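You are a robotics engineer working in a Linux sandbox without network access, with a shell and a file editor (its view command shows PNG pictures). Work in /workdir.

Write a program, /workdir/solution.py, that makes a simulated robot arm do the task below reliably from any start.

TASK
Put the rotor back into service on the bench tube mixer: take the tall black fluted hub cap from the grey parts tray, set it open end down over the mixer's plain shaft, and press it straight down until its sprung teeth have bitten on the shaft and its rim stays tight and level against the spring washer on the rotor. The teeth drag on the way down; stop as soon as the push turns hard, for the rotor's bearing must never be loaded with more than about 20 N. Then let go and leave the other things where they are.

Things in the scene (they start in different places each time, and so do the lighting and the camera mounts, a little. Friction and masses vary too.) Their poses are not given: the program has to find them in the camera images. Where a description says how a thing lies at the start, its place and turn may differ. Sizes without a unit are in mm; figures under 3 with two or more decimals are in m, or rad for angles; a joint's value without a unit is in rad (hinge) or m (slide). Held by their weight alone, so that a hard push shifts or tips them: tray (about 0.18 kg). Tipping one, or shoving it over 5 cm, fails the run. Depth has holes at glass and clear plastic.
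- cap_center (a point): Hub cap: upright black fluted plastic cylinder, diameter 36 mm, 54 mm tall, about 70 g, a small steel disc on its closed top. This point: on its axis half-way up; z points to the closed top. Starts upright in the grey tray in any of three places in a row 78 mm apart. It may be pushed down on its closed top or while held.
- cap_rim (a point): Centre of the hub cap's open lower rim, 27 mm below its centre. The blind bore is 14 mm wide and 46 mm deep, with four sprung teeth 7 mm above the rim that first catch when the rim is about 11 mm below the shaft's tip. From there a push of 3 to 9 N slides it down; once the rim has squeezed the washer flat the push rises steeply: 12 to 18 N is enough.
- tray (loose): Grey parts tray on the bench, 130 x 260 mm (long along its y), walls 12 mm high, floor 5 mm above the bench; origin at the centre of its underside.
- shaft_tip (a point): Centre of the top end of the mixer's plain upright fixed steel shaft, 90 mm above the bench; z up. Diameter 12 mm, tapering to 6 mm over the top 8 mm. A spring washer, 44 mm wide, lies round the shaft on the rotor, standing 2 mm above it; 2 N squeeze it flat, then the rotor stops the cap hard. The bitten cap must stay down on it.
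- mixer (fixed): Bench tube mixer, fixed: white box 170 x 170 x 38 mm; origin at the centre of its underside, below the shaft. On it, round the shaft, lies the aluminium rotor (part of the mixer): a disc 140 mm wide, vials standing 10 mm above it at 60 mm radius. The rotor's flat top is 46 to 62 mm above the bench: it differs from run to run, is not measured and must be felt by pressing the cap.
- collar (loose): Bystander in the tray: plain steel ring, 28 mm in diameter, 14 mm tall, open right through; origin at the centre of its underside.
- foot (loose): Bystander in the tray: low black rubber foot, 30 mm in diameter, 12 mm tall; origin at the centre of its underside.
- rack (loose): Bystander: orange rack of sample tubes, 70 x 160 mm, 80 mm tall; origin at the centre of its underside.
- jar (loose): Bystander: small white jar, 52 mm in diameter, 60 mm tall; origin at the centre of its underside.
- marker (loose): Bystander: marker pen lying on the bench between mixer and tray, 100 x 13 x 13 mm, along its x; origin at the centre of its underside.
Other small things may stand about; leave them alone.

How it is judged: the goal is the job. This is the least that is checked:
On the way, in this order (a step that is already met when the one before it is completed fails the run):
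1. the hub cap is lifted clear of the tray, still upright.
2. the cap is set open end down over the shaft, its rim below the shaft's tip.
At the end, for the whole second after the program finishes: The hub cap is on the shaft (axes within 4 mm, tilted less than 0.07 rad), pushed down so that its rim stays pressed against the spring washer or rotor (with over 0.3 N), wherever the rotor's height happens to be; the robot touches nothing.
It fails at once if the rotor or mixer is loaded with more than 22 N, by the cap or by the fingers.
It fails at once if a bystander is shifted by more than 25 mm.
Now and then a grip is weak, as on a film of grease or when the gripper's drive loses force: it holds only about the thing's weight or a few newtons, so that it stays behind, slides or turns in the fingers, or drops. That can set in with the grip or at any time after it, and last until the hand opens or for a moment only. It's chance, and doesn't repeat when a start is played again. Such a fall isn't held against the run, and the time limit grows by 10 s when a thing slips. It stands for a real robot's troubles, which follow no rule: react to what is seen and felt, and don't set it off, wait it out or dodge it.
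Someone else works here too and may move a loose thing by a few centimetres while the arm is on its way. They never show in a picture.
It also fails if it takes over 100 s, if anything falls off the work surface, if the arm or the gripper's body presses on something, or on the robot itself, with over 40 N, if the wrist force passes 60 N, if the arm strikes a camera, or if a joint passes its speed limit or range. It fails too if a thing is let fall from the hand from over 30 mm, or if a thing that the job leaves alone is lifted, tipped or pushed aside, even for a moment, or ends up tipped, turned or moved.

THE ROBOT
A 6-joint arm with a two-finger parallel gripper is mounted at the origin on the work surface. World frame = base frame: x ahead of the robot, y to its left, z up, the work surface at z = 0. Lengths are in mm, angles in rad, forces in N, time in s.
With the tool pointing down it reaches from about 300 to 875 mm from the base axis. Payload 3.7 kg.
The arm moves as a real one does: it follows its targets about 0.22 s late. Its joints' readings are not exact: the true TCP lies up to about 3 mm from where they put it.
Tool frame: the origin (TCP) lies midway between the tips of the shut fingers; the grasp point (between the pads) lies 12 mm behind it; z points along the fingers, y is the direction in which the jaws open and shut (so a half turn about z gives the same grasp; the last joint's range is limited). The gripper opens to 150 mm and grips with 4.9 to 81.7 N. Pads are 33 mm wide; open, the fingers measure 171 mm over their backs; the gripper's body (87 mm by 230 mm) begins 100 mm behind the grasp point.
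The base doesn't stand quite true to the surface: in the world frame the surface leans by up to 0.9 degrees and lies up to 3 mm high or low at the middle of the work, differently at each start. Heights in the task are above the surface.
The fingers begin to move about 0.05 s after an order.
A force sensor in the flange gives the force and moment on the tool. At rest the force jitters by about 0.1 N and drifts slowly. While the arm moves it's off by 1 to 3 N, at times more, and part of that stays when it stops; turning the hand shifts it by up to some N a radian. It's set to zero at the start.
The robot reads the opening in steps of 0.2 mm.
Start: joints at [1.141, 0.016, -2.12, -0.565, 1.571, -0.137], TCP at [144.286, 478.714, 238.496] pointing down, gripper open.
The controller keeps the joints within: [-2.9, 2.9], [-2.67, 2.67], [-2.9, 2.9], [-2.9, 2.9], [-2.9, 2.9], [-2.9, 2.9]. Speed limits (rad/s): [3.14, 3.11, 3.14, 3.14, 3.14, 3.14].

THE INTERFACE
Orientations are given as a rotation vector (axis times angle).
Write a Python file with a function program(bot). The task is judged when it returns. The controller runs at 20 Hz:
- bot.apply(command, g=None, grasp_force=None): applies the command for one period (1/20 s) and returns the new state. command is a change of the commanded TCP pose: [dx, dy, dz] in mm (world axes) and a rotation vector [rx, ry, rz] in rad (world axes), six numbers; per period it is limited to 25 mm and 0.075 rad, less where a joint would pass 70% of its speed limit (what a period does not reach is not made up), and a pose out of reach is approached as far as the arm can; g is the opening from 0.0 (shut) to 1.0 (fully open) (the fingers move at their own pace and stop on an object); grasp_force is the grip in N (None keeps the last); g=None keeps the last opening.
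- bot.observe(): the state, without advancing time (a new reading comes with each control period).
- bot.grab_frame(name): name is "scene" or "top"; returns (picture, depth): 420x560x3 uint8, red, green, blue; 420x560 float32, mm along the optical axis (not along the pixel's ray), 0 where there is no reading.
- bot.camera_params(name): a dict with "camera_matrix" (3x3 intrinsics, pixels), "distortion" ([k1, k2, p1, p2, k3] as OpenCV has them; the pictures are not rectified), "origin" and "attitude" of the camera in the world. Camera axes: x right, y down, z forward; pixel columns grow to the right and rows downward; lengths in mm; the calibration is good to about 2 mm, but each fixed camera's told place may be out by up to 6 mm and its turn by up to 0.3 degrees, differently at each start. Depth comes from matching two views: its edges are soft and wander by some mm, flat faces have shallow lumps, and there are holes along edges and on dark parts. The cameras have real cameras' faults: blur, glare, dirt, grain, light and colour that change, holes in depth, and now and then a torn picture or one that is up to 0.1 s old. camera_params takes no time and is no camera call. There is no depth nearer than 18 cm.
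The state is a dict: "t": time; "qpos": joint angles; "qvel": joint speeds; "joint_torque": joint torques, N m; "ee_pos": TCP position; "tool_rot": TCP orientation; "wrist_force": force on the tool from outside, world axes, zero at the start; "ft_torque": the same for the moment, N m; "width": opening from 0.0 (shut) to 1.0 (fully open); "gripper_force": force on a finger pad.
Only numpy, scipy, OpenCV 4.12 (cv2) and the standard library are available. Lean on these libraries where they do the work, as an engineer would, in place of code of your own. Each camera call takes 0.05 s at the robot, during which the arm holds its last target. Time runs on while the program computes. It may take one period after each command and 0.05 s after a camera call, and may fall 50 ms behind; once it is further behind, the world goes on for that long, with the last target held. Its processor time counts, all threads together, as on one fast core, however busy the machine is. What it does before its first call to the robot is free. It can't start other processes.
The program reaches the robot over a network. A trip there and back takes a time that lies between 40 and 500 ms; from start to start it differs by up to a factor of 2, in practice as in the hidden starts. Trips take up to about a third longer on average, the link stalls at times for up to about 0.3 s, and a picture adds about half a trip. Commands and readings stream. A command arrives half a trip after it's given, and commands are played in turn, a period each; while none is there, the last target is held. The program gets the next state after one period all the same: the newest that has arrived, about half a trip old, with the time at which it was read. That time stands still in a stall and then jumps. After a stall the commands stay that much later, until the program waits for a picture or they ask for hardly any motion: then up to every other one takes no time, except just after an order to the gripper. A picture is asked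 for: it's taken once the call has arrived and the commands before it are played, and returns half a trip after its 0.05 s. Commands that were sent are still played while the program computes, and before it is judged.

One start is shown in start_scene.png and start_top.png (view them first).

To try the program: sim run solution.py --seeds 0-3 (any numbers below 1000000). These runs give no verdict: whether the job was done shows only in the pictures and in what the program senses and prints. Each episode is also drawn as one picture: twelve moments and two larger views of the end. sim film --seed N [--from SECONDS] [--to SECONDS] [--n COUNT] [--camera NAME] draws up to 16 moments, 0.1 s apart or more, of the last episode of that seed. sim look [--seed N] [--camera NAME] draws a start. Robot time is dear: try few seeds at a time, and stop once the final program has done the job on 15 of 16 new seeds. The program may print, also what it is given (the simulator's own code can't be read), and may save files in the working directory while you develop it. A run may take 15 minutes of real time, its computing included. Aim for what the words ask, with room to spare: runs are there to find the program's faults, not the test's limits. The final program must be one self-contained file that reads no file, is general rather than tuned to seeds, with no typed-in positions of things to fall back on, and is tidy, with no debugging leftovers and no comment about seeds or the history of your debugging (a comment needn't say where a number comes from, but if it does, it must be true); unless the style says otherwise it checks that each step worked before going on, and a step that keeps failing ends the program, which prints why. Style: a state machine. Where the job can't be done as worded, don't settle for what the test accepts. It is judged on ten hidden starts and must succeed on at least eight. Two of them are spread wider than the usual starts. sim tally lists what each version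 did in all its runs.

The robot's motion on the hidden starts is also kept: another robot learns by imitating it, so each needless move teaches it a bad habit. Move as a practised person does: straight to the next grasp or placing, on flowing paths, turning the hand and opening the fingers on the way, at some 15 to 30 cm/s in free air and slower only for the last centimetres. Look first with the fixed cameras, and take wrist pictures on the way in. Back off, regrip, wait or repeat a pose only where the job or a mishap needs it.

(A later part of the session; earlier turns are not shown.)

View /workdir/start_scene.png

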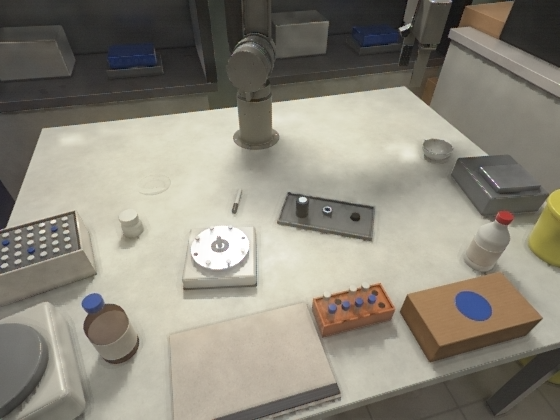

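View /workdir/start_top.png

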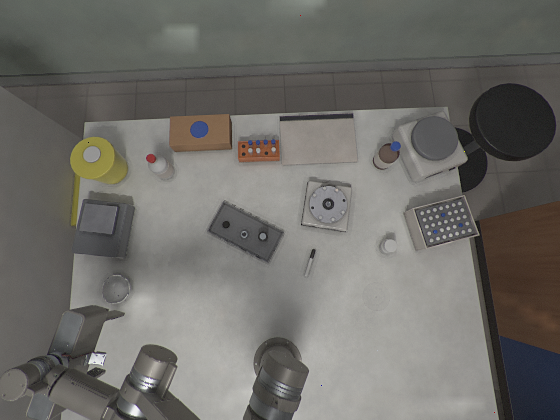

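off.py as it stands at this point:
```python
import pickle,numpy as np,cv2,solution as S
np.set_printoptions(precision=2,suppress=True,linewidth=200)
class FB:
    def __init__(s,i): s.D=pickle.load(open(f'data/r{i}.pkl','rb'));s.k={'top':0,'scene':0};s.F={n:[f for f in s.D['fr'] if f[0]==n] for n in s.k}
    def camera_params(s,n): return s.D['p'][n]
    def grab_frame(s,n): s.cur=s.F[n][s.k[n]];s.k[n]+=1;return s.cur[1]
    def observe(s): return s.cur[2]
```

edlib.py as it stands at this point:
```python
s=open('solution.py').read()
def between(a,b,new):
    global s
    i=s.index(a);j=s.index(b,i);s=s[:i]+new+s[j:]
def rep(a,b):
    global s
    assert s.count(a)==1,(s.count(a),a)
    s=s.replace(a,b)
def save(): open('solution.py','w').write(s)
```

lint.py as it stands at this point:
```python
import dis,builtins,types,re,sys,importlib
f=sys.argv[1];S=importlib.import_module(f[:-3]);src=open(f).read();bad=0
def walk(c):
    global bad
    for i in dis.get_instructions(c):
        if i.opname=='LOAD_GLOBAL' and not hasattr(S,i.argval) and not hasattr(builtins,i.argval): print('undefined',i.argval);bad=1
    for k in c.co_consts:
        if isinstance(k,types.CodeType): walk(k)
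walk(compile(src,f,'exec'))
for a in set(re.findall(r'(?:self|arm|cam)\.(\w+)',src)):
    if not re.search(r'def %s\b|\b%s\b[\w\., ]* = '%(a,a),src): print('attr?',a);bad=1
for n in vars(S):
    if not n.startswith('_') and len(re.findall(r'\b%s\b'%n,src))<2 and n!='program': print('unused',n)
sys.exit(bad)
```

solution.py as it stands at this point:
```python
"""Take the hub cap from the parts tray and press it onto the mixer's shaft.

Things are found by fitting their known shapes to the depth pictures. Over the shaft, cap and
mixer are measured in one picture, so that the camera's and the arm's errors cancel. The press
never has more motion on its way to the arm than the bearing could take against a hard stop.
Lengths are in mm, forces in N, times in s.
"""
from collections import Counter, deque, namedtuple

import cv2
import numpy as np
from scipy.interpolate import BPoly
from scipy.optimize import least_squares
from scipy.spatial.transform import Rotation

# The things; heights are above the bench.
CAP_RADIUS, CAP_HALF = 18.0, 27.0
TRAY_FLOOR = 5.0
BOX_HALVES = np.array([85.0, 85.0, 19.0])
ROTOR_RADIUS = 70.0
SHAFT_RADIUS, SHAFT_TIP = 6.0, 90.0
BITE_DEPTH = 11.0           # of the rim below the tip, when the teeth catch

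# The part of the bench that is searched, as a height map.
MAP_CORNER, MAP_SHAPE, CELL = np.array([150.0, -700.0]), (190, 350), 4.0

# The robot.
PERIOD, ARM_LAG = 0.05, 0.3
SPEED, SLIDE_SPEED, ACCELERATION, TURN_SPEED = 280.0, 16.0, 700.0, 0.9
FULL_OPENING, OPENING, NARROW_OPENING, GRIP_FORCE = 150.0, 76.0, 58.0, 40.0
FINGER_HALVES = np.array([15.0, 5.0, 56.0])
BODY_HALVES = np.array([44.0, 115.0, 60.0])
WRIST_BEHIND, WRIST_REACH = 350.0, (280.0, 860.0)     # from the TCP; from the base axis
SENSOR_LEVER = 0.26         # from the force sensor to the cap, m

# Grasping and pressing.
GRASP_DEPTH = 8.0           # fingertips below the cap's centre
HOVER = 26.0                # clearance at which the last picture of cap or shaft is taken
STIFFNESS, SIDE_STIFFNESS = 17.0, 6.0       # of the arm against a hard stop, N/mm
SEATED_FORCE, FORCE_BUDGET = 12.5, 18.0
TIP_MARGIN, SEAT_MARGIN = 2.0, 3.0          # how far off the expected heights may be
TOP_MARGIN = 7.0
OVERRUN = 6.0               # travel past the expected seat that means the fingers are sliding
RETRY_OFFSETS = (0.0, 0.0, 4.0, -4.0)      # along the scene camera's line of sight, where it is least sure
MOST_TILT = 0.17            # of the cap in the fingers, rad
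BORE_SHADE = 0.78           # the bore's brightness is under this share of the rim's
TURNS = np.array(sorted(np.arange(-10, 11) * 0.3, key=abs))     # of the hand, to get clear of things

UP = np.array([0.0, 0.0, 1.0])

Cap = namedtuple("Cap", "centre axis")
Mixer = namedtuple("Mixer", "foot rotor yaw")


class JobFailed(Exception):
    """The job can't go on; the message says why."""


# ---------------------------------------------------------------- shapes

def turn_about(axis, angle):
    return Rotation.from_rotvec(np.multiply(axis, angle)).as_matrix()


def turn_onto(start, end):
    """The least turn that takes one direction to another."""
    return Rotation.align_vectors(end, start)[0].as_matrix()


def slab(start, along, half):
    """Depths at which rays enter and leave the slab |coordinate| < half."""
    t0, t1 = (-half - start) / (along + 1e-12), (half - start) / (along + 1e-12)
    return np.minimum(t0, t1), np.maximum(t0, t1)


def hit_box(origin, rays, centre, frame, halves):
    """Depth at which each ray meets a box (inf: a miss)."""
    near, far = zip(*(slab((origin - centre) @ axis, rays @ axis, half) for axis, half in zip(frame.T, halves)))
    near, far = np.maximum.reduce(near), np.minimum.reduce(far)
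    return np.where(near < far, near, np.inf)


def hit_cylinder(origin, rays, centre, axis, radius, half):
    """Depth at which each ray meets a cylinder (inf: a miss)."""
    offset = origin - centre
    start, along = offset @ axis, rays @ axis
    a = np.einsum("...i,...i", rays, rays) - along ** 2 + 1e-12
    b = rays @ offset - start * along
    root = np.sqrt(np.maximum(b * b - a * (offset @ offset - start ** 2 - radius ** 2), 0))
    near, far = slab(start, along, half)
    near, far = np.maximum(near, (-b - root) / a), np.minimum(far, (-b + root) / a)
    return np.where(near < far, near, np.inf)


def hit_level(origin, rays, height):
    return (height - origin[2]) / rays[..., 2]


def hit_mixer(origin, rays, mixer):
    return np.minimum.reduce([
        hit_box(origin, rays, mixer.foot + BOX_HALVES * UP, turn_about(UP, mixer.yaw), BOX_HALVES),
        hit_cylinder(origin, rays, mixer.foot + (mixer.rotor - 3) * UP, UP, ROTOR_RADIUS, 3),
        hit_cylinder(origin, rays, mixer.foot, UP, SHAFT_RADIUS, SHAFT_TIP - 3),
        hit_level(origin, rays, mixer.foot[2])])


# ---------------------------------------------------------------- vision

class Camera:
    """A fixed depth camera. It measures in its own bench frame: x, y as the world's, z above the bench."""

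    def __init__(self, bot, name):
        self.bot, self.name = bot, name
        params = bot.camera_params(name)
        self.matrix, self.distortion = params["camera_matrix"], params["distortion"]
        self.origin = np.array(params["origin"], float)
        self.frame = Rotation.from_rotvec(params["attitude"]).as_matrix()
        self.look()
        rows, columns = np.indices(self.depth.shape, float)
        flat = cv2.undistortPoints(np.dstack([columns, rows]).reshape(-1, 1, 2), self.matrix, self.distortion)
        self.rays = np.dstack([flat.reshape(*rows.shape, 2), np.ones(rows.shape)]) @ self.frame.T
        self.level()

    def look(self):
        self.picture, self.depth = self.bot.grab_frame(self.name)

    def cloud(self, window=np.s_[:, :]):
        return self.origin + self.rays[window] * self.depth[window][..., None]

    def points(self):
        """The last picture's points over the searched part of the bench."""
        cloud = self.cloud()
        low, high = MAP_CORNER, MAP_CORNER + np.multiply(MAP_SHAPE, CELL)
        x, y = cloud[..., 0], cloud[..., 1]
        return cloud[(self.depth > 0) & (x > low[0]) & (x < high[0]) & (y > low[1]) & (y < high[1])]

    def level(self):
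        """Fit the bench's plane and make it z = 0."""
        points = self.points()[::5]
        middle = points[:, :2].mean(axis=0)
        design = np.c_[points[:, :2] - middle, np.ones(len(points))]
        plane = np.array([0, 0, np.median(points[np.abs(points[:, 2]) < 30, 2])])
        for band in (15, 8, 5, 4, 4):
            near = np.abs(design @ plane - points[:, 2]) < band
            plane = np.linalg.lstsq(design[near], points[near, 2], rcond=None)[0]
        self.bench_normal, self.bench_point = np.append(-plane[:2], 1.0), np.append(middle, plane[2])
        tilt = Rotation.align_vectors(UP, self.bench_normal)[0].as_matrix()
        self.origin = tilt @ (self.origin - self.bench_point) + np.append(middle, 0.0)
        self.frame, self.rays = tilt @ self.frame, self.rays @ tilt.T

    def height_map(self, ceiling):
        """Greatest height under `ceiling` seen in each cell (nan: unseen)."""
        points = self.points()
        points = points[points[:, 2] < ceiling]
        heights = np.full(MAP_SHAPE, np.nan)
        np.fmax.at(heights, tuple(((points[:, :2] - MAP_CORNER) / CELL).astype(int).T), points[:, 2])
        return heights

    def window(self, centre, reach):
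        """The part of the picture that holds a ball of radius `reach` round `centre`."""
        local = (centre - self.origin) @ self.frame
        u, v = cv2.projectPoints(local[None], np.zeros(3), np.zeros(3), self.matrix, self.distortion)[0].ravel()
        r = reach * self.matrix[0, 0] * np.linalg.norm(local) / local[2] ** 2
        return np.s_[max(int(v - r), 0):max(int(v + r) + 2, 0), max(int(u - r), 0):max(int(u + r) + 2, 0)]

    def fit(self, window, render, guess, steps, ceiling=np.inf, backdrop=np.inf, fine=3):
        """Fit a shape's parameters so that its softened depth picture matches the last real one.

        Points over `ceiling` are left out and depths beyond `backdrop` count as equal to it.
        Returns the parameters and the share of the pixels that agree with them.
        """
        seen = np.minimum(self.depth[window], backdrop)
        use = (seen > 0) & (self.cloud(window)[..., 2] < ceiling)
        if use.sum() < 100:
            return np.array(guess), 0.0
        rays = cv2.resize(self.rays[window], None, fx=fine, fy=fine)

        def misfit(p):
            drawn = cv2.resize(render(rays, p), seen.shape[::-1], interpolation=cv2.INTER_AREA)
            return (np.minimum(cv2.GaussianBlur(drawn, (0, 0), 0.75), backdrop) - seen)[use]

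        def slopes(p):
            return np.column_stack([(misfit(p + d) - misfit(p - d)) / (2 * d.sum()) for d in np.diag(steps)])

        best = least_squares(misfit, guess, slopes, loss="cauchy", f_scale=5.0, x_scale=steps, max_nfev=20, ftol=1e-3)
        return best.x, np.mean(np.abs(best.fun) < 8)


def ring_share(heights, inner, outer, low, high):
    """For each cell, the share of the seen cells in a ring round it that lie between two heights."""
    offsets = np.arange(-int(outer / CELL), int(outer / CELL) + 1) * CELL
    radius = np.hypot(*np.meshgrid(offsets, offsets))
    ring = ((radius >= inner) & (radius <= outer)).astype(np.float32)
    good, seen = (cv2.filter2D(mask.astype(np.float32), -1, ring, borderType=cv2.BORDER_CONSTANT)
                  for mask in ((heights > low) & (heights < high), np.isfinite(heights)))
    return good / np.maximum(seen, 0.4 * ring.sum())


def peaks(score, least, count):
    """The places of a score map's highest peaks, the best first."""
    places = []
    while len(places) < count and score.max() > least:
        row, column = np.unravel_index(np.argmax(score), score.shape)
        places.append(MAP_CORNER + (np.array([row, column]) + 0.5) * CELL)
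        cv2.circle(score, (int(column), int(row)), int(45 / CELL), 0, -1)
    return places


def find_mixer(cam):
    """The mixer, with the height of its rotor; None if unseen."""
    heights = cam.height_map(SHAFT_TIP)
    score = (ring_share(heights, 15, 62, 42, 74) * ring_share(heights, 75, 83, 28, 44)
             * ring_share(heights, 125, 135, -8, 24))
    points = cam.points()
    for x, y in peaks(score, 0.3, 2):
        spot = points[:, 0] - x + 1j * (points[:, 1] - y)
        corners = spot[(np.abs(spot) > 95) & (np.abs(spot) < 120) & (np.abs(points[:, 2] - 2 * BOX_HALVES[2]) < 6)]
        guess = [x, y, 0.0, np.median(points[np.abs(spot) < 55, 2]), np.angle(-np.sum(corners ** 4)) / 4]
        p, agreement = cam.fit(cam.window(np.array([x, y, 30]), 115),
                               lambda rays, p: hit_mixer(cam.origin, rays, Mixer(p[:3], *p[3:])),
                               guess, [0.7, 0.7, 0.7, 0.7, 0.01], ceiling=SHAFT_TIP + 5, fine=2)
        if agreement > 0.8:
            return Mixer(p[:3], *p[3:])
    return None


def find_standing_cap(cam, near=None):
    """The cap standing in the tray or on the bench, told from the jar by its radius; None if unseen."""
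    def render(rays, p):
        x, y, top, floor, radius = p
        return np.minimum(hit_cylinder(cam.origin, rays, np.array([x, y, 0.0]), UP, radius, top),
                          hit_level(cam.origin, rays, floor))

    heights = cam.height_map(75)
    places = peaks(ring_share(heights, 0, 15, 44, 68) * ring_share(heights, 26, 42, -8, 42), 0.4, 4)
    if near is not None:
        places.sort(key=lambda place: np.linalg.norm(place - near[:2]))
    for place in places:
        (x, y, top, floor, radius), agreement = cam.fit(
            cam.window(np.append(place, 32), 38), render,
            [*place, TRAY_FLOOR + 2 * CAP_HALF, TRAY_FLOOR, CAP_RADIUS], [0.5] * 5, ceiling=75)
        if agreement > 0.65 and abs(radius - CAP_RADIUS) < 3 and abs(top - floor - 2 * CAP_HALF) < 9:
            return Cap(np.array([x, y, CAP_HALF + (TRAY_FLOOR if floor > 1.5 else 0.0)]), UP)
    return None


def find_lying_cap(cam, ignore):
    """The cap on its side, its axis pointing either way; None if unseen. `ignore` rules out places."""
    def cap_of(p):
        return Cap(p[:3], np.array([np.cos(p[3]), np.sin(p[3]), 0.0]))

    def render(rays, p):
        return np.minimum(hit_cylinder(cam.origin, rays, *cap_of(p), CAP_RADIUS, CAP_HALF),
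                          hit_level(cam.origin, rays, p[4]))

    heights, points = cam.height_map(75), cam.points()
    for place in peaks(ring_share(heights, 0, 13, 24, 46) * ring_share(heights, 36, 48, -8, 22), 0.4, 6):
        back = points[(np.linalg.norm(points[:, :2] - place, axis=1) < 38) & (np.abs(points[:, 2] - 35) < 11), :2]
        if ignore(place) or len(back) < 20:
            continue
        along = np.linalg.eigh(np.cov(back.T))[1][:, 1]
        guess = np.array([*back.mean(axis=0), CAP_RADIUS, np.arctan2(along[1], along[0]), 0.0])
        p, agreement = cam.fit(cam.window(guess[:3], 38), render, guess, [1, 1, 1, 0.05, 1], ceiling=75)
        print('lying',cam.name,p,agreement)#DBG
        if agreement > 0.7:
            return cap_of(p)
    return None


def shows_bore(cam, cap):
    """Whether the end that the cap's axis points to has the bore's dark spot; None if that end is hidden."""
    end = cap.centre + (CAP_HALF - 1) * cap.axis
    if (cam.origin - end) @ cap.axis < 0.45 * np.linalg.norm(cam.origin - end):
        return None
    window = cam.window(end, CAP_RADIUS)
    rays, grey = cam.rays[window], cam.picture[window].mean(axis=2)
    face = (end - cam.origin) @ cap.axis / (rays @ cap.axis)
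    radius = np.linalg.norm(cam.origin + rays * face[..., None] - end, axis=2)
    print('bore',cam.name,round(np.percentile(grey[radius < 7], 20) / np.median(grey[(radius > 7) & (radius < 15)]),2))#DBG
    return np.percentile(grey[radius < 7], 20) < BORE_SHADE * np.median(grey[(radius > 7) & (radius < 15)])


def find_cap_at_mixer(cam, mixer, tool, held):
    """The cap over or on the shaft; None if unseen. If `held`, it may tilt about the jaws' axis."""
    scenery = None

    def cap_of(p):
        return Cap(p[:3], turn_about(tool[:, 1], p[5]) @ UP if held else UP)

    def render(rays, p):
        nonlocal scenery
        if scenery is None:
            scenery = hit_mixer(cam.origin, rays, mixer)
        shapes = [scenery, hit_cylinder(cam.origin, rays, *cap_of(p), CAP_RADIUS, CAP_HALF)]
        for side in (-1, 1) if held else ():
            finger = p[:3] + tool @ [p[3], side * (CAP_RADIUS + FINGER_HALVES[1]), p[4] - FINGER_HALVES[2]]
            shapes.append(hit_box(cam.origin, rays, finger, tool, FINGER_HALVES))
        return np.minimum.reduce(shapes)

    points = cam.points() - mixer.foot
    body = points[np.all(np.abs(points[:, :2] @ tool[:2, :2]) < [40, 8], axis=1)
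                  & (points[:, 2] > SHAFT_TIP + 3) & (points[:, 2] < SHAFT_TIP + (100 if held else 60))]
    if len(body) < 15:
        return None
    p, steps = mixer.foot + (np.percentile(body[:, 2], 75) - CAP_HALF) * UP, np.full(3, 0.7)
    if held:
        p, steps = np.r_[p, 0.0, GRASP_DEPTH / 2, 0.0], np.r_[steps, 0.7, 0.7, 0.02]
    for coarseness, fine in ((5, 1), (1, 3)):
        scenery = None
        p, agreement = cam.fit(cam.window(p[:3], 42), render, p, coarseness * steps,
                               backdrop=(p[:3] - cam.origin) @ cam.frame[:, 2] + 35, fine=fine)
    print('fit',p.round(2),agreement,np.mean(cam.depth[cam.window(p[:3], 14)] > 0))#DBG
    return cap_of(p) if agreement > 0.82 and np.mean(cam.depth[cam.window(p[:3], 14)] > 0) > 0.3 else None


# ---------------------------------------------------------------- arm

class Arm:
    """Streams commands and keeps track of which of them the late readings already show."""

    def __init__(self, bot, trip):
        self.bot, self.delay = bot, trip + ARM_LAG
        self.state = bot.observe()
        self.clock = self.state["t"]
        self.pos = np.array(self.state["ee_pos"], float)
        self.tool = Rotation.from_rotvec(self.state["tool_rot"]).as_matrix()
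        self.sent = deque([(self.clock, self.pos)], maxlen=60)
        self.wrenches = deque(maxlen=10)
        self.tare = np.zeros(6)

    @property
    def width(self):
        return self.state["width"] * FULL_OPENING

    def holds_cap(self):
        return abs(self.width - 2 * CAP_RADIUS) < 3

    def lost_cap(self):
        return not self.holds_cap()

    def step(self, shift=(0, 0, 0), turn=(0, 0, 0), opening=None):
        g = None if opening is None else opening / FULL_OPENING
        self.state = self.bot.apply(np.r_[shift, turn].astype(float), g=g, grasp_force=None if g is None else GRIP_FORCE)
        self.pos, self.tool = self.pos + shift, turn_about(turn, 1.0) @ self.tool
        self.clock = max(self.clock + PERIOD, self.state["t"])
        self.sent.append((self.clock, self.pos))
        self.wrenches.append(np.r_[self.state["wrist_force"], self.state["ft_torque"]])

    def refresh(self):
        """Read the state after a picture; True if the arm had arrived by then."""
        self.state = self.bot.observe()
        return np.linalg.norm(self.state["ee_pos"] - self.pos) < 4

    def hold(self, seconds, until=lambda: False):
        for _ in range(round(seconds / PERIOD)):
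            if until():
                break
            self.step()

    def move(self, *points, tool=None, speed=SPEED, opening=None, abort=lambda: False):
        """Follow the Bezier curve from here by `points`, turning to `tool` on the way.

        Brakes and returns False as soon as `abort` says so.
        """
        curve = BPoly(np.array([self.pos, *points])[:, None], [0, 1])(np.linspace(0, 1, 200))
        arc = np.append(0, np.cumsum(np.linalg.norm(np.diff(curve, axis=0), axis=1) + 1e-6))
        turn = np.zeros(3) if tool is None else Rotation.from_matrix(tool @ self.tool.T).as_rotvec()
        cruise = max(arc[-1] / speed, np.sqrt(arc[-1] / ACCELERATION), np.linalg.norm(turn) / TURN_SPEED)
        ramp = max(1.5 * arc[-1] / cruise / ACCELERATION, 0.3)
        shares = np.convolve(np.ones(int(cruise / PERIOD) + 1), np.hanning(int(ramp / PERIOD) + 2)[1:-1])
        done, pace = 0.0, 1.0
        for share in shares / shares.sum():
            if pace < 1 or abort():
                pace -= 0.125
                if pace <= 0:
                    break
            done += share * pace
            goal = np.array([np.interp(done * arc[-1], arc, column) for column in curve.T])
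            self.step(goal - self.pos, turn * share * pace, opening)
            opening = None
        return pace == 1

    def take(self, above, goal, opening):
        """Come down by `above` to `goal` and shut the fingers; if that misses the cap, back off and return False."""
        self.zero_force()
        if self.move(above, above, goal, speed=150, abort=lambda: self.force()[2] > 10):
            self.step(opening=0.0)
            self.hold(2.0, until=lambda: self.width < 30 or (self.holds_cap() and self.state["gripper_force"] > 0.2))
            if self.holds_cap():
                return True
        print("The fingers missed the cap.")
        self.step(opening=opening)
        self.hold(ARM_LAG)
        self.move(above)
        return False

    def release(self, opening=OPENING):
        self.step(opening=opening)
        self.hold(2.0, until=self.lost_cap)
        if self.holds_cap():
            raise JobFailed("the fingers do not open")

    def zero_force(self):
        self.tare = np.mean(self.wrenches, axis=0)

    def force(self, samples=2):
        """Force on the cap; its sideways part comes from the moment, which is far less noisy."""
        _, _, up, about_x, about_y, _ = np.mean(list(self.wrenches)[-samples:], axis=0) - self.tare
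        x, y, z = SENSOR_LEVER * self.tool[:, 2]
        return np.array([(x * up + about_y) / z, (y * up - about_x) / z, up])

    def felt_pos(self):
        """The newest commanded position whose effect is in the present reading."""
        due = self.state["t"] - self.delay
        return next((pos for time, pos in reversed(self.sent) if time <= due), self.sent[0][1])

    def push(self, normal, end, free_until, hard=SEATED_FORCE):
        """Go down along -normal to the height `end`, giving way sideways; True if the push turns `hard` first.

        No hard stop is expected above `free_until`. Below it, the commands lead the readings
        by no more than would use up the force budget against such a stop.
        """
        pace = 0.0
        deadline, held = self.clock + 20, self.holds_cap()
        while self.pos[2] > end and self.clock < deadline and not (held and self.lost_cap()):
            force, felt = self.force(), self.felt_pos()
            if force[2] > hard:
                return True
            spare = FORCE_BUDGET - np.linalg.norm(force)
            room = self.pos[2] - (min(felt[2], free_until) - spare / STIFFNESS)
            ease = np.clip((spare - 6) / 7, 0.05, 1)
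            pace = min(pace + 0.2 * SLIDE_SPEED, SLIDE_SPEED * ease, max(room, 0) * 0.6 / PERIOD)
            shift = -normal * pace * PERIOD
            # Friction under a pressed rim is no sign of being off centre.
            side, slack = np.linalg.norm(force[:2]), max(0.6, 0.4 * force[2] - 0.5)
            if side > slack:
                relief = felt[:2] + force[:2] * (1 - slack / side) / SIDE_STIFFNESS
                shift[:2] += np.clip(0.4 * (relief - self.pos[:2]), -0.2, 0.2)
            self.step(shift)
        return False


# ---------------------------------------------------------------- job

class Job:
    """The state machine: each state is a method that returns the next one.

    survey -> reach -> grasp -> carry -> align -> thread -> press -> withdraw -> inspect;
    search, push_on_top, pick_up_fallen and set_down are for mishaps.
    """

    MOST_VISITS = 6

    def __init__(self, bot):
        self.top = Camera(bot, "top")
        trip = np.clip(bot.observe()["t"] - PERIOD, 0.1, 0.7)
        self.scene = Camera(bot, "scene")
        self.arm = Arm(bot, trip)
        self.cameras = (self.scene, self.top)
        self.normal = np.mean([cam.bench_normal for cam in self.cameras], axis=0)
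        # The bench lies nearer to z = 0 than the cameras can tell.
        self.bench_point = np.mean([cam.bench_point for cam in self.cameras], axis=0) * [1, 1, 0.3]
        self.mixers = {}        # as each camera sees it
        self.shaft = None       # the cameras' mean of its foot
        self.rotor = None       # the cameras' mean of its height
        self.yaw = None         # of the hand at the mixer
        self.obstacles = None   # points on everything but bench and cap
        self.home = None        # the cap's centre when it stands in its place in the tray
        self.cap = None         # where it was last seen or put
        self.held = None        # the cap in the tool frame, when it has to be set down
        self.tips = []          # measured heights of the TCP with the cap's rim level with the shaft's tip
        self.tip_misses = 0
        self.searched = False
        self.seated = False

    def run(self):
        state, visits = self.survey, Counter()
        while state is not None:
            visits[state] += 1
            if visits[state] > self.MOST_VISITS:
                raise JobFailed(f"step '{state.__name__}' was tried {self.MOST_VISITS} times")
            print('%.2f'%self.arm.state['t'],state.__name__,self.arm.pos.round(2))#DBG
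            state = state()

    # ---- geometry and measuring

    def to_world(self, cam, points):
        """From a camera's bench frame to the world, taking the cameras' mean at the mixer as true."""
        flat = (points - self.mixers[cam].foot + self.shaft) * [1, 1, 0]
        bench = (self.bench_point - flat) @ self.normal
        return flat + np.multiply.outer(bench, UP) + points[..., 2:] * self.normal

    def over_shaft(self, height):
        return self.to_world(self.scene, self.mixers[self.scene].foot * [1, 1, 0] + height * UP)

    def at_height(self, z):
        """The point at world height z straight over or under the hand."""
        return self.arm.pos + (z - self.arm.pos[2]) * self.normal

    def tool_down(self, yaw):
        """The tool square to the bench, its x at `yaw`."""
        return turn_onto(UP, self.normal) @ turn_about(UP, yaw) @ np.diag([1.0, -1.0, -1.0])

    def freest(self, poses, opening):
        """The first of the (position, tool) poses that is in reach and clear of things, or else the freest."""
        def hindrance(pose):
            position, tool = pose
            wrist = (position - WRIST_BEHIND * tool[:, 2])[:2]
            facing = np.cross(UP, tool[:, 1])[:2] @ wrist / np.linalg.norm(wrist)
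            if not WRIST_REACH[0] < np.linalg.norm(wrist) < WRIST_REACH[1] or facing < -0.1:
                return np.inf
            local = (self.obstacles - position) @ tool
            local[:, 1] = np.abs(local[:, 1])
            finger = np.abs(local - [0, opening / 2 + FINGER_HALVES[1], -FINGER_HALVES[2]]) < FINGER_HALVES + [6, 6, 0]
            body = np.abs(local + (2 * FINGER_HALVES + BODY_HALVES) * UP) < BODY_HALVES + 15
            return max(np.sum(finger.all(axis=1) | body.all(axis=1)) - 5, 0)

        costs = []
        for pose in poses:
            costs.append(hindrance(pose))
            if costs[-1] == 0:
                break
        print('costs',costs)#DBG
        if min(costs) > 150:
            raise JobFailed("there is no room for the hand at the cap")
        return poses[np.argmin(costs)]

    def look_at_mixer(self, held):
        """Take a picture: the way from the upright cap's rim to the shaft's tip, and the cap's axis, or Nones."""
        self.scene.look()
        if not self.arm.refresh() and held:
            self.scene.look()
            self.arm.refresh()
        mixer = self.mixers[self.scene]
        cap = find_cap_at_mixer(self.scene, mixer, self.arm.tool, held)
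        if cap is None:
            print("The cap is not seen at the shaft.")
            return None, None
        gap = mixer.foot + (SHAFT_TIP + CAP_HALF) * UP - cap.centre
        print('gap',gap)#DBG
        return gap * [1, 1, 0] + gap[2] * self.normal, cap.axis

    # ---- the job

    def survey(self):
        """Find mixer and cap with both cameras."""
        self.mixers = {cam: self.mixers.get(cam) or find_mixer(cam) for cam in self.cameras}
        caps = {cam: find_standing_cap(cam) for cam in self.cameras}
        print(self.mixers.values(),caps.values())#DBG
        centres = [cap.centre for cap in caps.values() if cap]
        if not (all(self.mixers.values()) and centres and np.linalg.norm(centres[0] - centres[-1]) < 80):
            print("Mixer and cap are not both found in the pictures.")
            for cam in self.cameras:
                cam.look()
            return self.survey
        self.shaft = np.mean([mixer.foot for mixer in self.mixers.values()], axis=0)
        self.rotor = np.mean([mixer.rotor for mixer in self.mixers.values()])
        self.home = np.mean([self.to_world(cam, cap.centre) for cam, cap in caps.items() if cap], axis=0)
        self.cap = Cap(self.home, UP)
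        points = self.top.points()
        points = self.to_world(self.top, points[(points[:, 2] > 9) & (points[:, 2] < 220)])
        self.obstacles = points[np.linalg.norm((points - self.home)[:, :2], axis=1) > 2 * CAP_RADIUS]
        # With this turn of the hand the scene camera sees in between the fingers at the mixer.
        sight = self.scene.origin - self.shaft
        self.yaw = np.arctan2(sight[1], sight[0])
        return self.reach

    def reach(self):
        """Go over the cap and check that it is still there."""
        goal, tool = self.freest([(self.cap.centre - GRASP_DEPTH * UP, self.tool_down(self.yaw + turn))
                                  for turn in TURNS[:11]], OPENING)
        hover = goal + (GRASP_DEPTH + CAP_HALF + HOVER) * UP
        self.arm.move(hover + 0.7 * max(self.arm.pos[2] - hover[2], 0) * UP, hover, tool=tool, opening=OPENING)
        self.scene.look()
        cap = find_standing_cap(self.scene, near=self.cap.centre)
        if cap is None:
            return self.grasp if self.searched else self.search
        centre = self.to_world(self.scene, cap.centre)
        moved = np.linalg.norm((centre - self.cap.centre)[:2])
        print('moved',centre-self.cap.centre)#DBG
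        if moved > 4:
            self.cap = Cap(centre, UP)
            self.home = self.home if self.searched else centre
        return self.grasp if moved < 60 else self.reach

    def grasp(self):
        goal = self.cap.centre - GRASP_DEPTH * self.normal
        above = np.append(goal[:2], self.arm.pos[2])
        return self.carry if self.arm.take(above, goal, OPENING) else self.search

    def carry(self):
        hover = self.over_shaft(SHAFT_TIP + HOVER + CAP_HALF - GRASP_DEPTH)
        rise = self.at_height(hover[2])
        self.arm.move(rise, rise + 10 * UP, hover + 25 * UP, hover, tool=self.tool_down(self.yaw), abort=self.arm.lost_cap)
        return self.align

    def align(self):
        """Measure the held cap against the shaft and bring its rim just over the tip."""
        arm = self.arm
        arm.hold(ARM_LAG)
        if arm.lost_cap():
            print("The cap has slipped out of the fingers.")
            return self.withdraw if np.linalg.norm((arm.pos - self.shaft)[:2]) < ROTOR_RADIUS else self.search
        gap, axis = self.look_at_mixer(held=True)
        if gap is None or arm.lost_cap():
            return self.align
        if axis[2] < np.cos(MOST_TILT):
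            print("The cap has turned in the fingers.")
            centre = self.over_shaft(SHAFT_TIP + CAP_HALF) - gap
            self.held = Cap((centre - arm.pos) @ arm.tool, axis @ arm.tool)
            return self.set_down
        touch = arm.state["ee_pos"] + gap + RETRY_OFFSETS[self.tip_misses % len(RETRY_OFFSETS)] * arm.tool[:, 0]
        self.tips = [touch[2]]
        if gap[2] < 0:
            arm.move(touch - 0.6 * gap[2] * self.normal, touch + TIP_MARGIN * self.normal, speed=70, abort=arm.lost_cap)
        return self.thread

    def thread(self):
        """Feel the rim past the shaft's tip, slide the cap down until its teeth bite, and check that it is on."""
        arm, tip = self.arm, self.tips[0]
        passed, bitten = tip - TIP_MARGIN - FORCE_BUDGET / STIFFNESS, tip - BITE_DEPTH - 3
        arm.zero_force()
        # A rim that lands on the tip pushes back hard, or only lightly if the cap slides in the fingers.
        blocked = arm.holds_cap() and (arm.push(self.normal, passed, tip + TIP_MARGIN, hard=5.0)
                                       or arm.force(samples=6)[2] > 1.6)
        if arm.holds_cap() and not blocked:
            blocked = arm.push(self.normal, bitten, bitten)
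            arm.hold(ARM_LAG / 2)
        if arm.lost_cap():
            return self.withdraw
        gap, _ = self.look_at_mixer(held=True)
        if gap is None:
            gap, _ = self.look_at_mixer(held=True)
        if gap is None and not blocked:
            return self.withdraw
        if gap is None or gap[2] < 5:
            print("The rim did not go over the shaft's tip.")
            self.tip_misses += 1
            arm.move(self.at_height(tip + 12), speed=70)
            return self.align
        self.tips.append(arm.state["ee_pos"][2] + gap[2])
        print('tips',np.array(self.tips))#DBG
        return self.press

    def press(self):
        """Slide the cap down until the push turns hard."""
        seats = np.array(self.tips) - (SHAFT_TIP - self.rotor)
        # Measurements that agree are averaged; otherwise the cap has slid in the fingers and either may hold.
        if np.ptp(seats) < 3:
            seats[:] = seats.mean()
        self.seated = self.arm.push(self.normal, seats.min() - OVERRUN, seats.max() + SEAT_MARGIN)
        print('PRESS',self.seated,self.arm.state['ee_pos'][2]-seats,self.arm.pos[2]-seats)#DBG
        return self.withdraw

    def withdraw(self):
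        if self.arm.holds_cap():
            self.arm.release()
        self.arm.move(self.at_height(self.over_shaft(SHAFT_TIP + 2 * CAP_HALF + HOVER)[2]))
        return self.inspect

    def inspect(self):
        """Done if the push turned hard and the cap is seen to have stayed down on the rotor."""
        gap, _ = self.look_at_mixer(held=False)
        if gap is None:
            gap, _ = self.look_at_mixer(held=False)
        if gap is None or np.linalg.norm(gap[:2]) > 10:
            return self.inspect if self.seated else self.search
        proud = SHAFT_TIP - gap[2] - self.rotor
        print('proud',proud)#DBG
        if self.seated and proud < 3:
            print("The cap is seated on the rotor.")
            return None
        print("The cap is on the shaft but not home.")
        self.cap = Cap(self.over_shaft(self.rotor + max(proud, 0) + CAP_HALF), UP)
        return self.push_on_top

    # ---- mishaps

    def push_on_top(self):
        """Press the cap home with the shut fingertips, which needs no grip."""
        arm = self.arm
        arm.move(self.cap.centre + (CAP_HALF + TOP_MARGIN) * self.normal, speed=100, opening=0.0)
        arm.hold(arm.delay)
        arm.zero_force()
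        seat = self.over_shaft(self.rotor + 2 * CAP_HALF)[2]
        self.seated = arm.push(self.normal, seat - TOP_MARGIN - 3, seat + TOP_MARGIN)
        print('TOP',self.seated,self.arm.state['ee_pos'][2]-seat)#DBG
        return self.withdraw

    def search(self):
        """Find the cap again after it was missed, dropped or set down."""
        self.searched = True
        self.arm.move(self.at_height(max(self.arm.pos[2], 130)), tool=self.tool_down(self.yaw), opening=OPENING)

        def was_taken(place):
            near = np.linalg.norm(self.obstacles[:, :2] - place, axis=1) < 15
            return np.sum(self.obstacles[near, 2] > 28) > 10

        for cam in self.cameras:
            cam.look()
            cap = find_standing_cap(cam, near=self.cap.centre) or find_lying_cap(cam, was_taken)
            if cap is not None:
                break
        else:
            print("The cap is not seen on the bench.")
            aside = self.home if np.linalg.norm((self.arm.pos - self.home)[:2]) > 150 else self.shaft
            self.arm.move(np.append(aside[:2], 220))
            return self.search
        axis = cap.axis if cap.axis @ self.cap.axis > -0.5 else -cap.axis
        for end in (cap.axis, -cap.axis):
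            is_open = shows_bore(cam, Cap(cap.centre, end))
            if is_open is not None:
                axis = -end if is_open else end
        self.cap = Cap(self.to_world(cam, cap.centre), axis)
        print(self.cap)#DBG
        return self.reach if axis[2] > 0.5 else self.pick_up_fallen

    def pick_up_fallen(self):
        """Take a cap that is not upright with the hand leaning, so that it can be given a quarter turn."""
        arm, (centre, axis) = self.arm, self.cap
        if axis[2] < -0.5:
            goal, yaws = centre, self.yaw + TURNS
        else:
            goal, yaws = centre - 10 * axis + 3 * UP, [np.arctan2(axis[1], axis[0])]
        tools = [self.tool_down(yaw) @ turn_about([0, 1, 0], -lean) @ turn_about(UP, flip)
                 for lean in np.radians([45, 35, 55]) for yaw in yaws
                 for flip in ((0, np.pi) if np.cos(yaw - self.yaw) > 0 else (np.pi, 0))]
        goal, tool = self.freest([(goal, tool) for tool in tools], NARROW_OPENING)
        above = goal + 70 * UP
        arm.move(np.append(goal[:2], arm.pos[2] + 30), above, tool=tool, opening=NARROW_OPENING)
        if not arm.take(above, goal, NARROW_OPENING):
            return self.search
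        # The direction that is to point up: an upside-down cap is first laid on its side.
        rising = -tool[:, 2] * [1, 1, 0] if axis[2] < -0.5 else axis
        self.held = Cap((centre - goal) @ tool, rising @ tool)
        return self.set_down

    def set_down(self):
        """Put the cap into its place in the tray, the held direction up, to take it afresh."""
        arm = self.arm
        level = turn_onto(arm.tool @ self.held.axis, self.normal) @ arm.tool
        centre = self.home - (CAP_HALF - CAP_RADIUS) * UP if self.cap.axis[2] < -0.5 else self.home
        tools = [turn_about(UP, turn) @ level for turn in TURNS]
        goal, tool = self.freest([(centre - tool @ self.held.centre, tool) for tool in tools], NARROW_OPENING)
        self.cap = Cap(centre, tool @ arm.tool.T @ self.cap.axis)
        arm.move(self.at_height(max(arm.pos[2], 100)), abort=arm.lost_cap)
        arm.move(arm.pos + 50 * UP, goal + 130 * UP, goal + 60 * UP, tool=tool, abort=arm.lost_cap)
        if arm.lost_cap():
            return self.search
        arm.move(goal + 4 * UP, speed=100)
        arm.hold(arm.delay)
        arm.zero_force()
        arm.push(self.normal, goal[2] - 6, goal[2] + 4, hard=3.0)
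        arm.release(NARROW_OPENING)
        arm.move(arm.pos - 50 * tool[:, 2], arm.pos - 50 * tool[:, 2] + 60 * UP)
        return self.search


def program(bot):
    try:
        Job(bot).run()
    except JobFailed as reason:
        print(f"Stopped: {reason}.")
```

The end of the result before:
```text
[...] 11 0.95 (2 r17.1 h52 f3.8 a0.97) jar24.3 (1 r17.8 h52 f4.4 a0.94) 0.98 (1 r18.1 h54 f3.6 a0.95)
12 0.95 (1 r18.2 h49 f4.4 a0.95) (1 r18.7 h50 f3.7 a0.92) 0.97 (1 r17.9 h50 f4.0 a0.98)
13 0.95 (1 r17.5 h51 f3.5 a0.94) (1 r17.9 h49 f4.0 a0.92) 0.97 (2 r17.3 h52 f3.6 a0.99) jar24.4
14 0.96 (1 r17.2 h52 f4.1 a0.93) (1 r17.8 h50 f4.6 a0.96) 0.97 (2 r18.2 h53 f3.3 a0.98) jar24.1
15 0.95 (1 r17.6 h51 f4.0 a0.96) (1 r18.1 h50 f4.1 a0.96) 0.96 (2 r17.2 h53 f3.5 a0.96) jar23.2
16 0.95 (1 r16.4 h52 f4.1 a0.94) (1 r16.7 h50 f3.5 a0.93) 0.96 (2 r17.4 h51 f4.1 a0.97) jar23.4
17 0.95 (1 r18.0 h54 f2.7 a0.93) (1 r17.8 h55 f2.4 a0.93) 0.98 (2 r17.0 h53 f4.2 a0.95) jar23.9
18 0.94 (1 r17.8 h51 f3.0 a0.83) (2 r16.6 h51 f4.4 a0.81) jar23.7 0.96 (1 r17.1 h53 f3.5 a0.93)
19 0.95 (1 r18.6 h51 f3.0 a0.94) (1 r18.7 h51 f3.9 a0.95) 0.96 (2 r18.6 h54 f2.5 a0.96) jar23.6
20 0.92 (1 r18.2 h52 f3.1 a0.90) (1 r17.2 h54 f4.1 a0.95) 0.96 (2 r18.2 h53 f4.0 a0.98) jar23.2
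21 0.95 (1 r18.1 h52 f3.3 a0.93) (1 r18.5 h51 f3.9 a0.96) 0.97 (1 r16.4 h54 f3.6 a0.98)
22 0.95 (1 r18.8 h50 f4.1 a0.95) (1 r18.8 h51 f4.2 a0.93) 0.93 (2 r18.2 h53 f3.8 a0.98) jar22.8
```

```bash
cd /workdir; python3 - <<'E'
from off import *
for i in list(range(6,16))+[20]:
    b=FB(i);L=np.array(b.D['log']);t3=b.F['scene'][2][2]['t'];dz=-np.diff(L[:,3],prepend=0)
    k=np.argmax((L[:,0]>t3)&(dz>.7));k+=np.argmax(dz[k:]<.4);e=k+8+np.argmax(dz[k+8:]>.45)-2
    print(i,round(L[e-6:e,9].mean()-L[k-9:k+1,9].mean(),2),end='; ')
E
grep -c "in one picture" solution.py; python3 - <<'E'
from edlib import *
between('Things are found by','Lengths are in','''Things are found by fitting their known shapes to the depth pictures. The held cap and the shaft
are measured close together by the same camera, so that its errors and the arm's largely cancel.
Wherever a hard stop may come, no more motion is on its way to the arm than the bearing could take.
''')
rep('Rotation.align_vectors(UP, self.bench_normal)[0].as_matrix()','turn_onto(self.bench_normal, UP)')
between('# The robot.','UP = np','''# The robot.
PERIOD, ARM_LAG = 0.05, 0.3
SPEED, SLIDE_SPEED, ACCELERATION, TURN_SPEED = 280.0, 16.0, 700.0, 0.8
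FULL_OPENING, OPENING, NARROW_OPENING = 150.0, 84.0, 58.0
GRIP_FORCE = 40.0
FINGER_HALVES = np.array([15.0, 5.0, 56.0])
BODY_HALVES = np.array([44.0, 115.0, 60.0])
WRIST_BEHIND = 350.0        # from the TCP
WRIST_REACH = (280.0, 875.0)    # from the base axis
SENSOR_LEVER = 0.26         # from the force sensor to the cap, m

# Grasping and pressing.
GRASP_DEPTH = 8.0           # fingertips below the cap's centre
HOVER = 26.0                # clearance at which the last picture of cap or shaft is taken
STIFFNESS, SIDE_STIFFNESS = 17.0, 6.0       # of the arm against a hard stop, N/mm
SEATED_FORCE, FORCE_BUDGET = 13.0, 18.0
TIP_MARGIN, SEAT_MARGIN = 2.0, 3.0          # how far off the held cap's measured heights may be
TOP_MARGIN = 7.0            # the same for the fingertips' height, which is not measured
OVERRUN = 6.0               # travel past the expected seat that means the fingers are sliding

# Mishaps.
RETRY_OFFSETS = (0.0, 0.0, 4.0, -4.0)       # along the scene camera's line of sight, where it is least sure
MOST_TILT = 0.17            # of the cap in the fingers, rad
BORE_SHADE = 0.72           # the bore's brightness is under this share of the rim's
TURNS = np.array(sorted(np.arange(-10, 11) * 0.3, key=abs))     # of the hand, to get clear of things

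''')
rep('abs(radius - CAP_RADIUS) < 3 and abs(top - floor - 2 * CAP_HALF) < 9','-3 < radius - CAP_RADIUS < 2.5 and abs(top - floor - 2 * CAP_HALF) < 10')
rep('''        trip = np.clip(bot.observe()["t"] - PERIOD, 0.1, 0.7)
        self.scene = Camera(bot, "scene")
        self.arm = Arm(bot, trip)
''','''        first = bot.observe()["t"]
        self.scene = Camera(bot, "scene")
        second = bot.observe()["t"]
        # Each picture's timing gives the network's round trip; a stall may have lengthened one of them.
        self.arm = Arm(bot, trip=np.clip(min(first - PERIOD, (second - first - PERIOD) / 1.5), 0.15, 0.7))
''')
rep('''            self.tip_misses += 1
''','''            self.tip_misses += 1
            self.mixers[self.scene] = find_mixer(self.scene) or self.mixers[self.scene]
''')
rep('''    def grasp(self):
''','''    def grasp(self):
        """Come down round the cap and grip it."""
''')
rep('''    def carry(self):
''','''    def carry(self):
        """Lift the cap straight out of the tray and swing it over the shaft."""
''')
rep('''    def withdraw(self):
''','''    def withdraw(self):
        """Let go and rise clear of the cap."""
''')
save()
E
cp solution.py debug_version.py; sed -i '/#DBG/d' solution.py; python3 lint.py solution.py; awk 'length>122' solution.py; wc -l solution.py; sim run solution.py --seeds 100-105
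```

```text
6 0.51; 7 0.16; 8 -0.06; 9 0.05; 10 0.2; 11 0.39; 12 0.34; 13 0.03; 14 0.03; 15 -0.03; 20 -0.09; 1
        self.arm.move(rise, rise + 10 * UP, hover + 25 * UP, hover, tool=self.tool_down(self.yaw), abort=self.arm.lost_cap)
760 solution.py
seed 100: ran (22.88 s, 0.5 s of it while the program computed)
  peaks (forces smoothed over 0.04 s; joint_speed as a share of its limit): {'wrist_N': 13.92, 'joint_speed': 0.2}
  printed:
    The cap is seated on the rotor.
seed 101: ran (24.26 s, 0.33 s of it while the program computed)
  peaks (forces smoothed over 0.04 s; joint_speed as a share of its limit): {'wrist_N': 13.53, 'joint_speed': 0.19}
  printed:
    The cap is seated on the rotor.
seed 102: ran (21.37 s, 0.5 s of it while the program computed)
  peaks (forces smoothed over 0.04 s; joint_speed as a share of its limit): {'wrist_N': 14.68, 'joint_speed': 0.23}
  printed:
    The cap is seated on the rotor.
seed 103: ran (22.67 s, 0.44 s of it while the program computed)
  peaks (forces smoothed over 0.04 s; joint_speed as a share of its limit): {'wrist_N': 13.44, 'joint_speed': 0.23}
  printed:
    The cap is seated on the rotor.
seed 104: ran (20.35 s, 0.41 s of it while the program computed)
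  peaks (forces smoothed over 0.04 s; joint_speed as a share of its limit): {'wrist_N': 17.54, 'joint_speed': 0.25}
  printed:
    The cap is seated on the rotor.
seed 105: ran (22.54 s, 0.46 s of it while the program computed)
  peaks (forces smoothed over 0.04 s; joint_speed as a share of its limit): {'wrist_N': 13.8, 'joint_speed': 0.27}
  printed:
    The cap is seated on the rotor.
seed 100 drawn, picture: /workdir/pics/film_49_100.png
seed 101 drawn, picture: /workdir/pics/film_49_101.png
seed 102 drawn, picture: /workdir/pics/film_49_102.png
seed 103 drawn, picture: /workdir/pics/film_49_103.png
seed 104 drawn, picture: /workdir/pics/film_49_104.png
seed 105 drawn, picture: /workdir/pics/film_49_105.png
6 run
```

```bash
cd /workdir; sim run solution.py --seeds 106-110 | grep -v "printed\|drawn"; sim run solution.py --seeds 111-115 | grep -v "printed\|drawn"; python3 - <<'E'
import cv2,glob,numpy as np
T=[]
for s in range(100,116):
    a=cv2.imread(sorted(glob.glob(f'pics/film_*_{s}.png'))[-1])[770:1010,700:1130].copy();cv2.putText(a,str(s),(5,20),0,.6,(0,0,255),2);T.append(a)
cv2.imwrite('v.png',np.vstack([np.hstack(T[i:i+4]) for i in range(0,16,4)]))
E
sim tally | tail -30
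```

View /workdir/v.png

```text
seed 106: ran (21.72 s, 0.43 s of it while the program computed)
  peaks (forces smoothed over 0.04 s; joint_speed as a share of its limit): {'wrist_N': 15.29, 'joint_speed': 0.22}
    The cap is seated on the rotor.
seed 107: ran (27.01 s, 0.44 s of it while the program computed)
  peaks (forces smoothed over 0.04 s; joint_speed as a share of its limit): {'wrist_N': 13.71, 'joint_speed': 0.28}
    The cap has slipped out of the fingers.
    The cap is seated on the rotor.
seed 108: ran (20.79 s, 0.53 s of it while the program computed)
  peaks (forces smoothed over 0.04 s; joint_speed as a share of its limit): {'wrist_N': 13.28, 'joint_speed': 0.23}
    The cap is seated on the rotor.
seed 109: ran (23.4 s, 0.5 s of it while the program computed)
  peaks (forces smoothed over 0.04 s; joint_speed as a share of its limit): {'wrist_N': 14.25, 'joint_speed': 0.19}
    The cap is seated on the rotor.
seed 110: ran (25.17 s, 0.53 s of it while the program computed)
  peaks (forces smoothed over 0.04 s; joint_speed as a share of its limit): {'wrist_N': 14.12, 'joint_speed': 0.18}
    The cap is seated on the rotor.
5 run
seed 111: ran (29.87 s, 0.48 s of it while the program computed)
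  peaks (forces smoothed over 0.04 s; joint_speed as a share of its limit): {'wrist_N': 13.87, 'joint_speed': 0.21}
    The cap has slipped out of the fingers.
    The cap is seated on the rotor.
seed 112: ran (24.33 s, 0.51 s of it while the program computed)
  peaks (forces smoothed over 0.04 s; joint_speed as a share of its limit): {'wrist_N': 15.2, 'joint_speed': 0.24}
    The cap is seated on the rotor.
seed 113: ran (22.31 s, 0.4 s of it while the program computed)
  peaks (forces smoothed over 0.04 s; joint_speed as a share of its limit): {'wrist_N': 13.63, 'joint_speed': 0.21}
    The cap is seated on the rotor.
seed 114: ran (22.17 s, 0.46 s of it while the program computed)
  peaks (forces smoothed over 0.04 s; joint_speed as a share of its limit): {'wrist_N': 15.02, 'joint_speed': 0.23}
    The cap is seated on the rotor.
seed 115: ran (22.35 s, 0.46 s of it while the program computed)
  peaks (forces smoothed over 0.04 s; joint_speed as a share of its limit): {'wrist_N': 14.5, 'joint_speed': 0.19}
    The cap is seated on the rotor.
5 run
version 1, grab.py: 6 runs, on seeds 0-5; peak wrist force 0 N, highest fall 0 mm, largest shift of a thing to be left alone 0 mm
version 2, exp1.py: 2 runs, on seeds 2-3; peak wrist force 17 N, highest fall 0 mm, largest shift of a thing to be left alone 0 mm
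version 3, trial.py: 6 runs, on seeds 0-5; peak wrist force 14 N, highest fall 0 mm, largest shift of a thing to be left alone 0 mm
version 4, trial.py: 8 runs, on seeds 6-13; peak wrist force 8 N, highest fall 0 mm, largest shift of a thing to be left alone 0 mm
version 5, trial.py: 10 runs, on seeds 6-15; peak wrist force 16 N, highest fall 0 mm, largest shift of a thing to be left alone 0 mm
version 6, trial.py: 4 runs, on seeds 16-19; peak wrist force 14 N, highest fall 70 mm, largest shift of a thing to be left alone 0 mm
version 7, trial.py: 2 runs, on seeds 16,19; peak wrist force 45 N, highest fall 81 mm, largest shift of a thing to be left alone 0 mm
version 8, trial.py: 3 runs, on seeds 19-21; peak wrist force 14 N, highest fall 90 mm, largest shift of a thing to be left alone 0 mm
version 9, trial.py: 2 runs, on seeds 19,22; peak wrist force 17 N, highest fall 79 mm, largest shift of a thing to be left alone 0 mm
version 10, solution.py as it stands: 16 runs, on seeds 100-115; peak wrist force 18 N, highest fall 0 mm, largest shift of a thing to be left alone 0 mm
```

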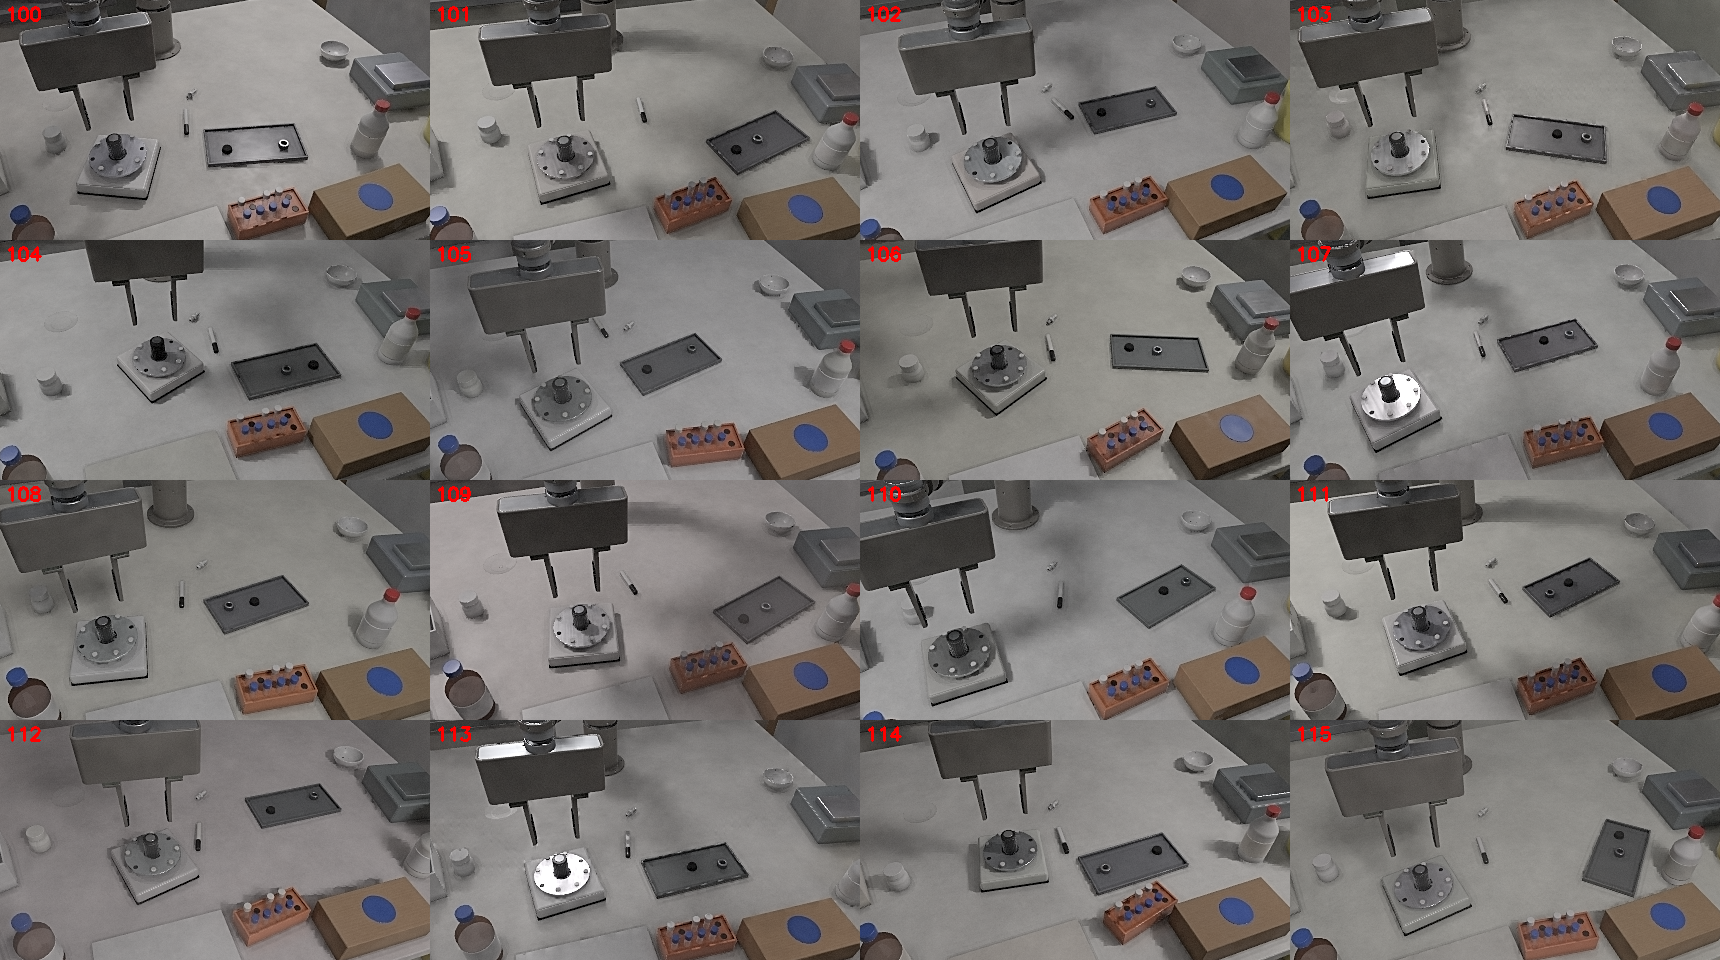

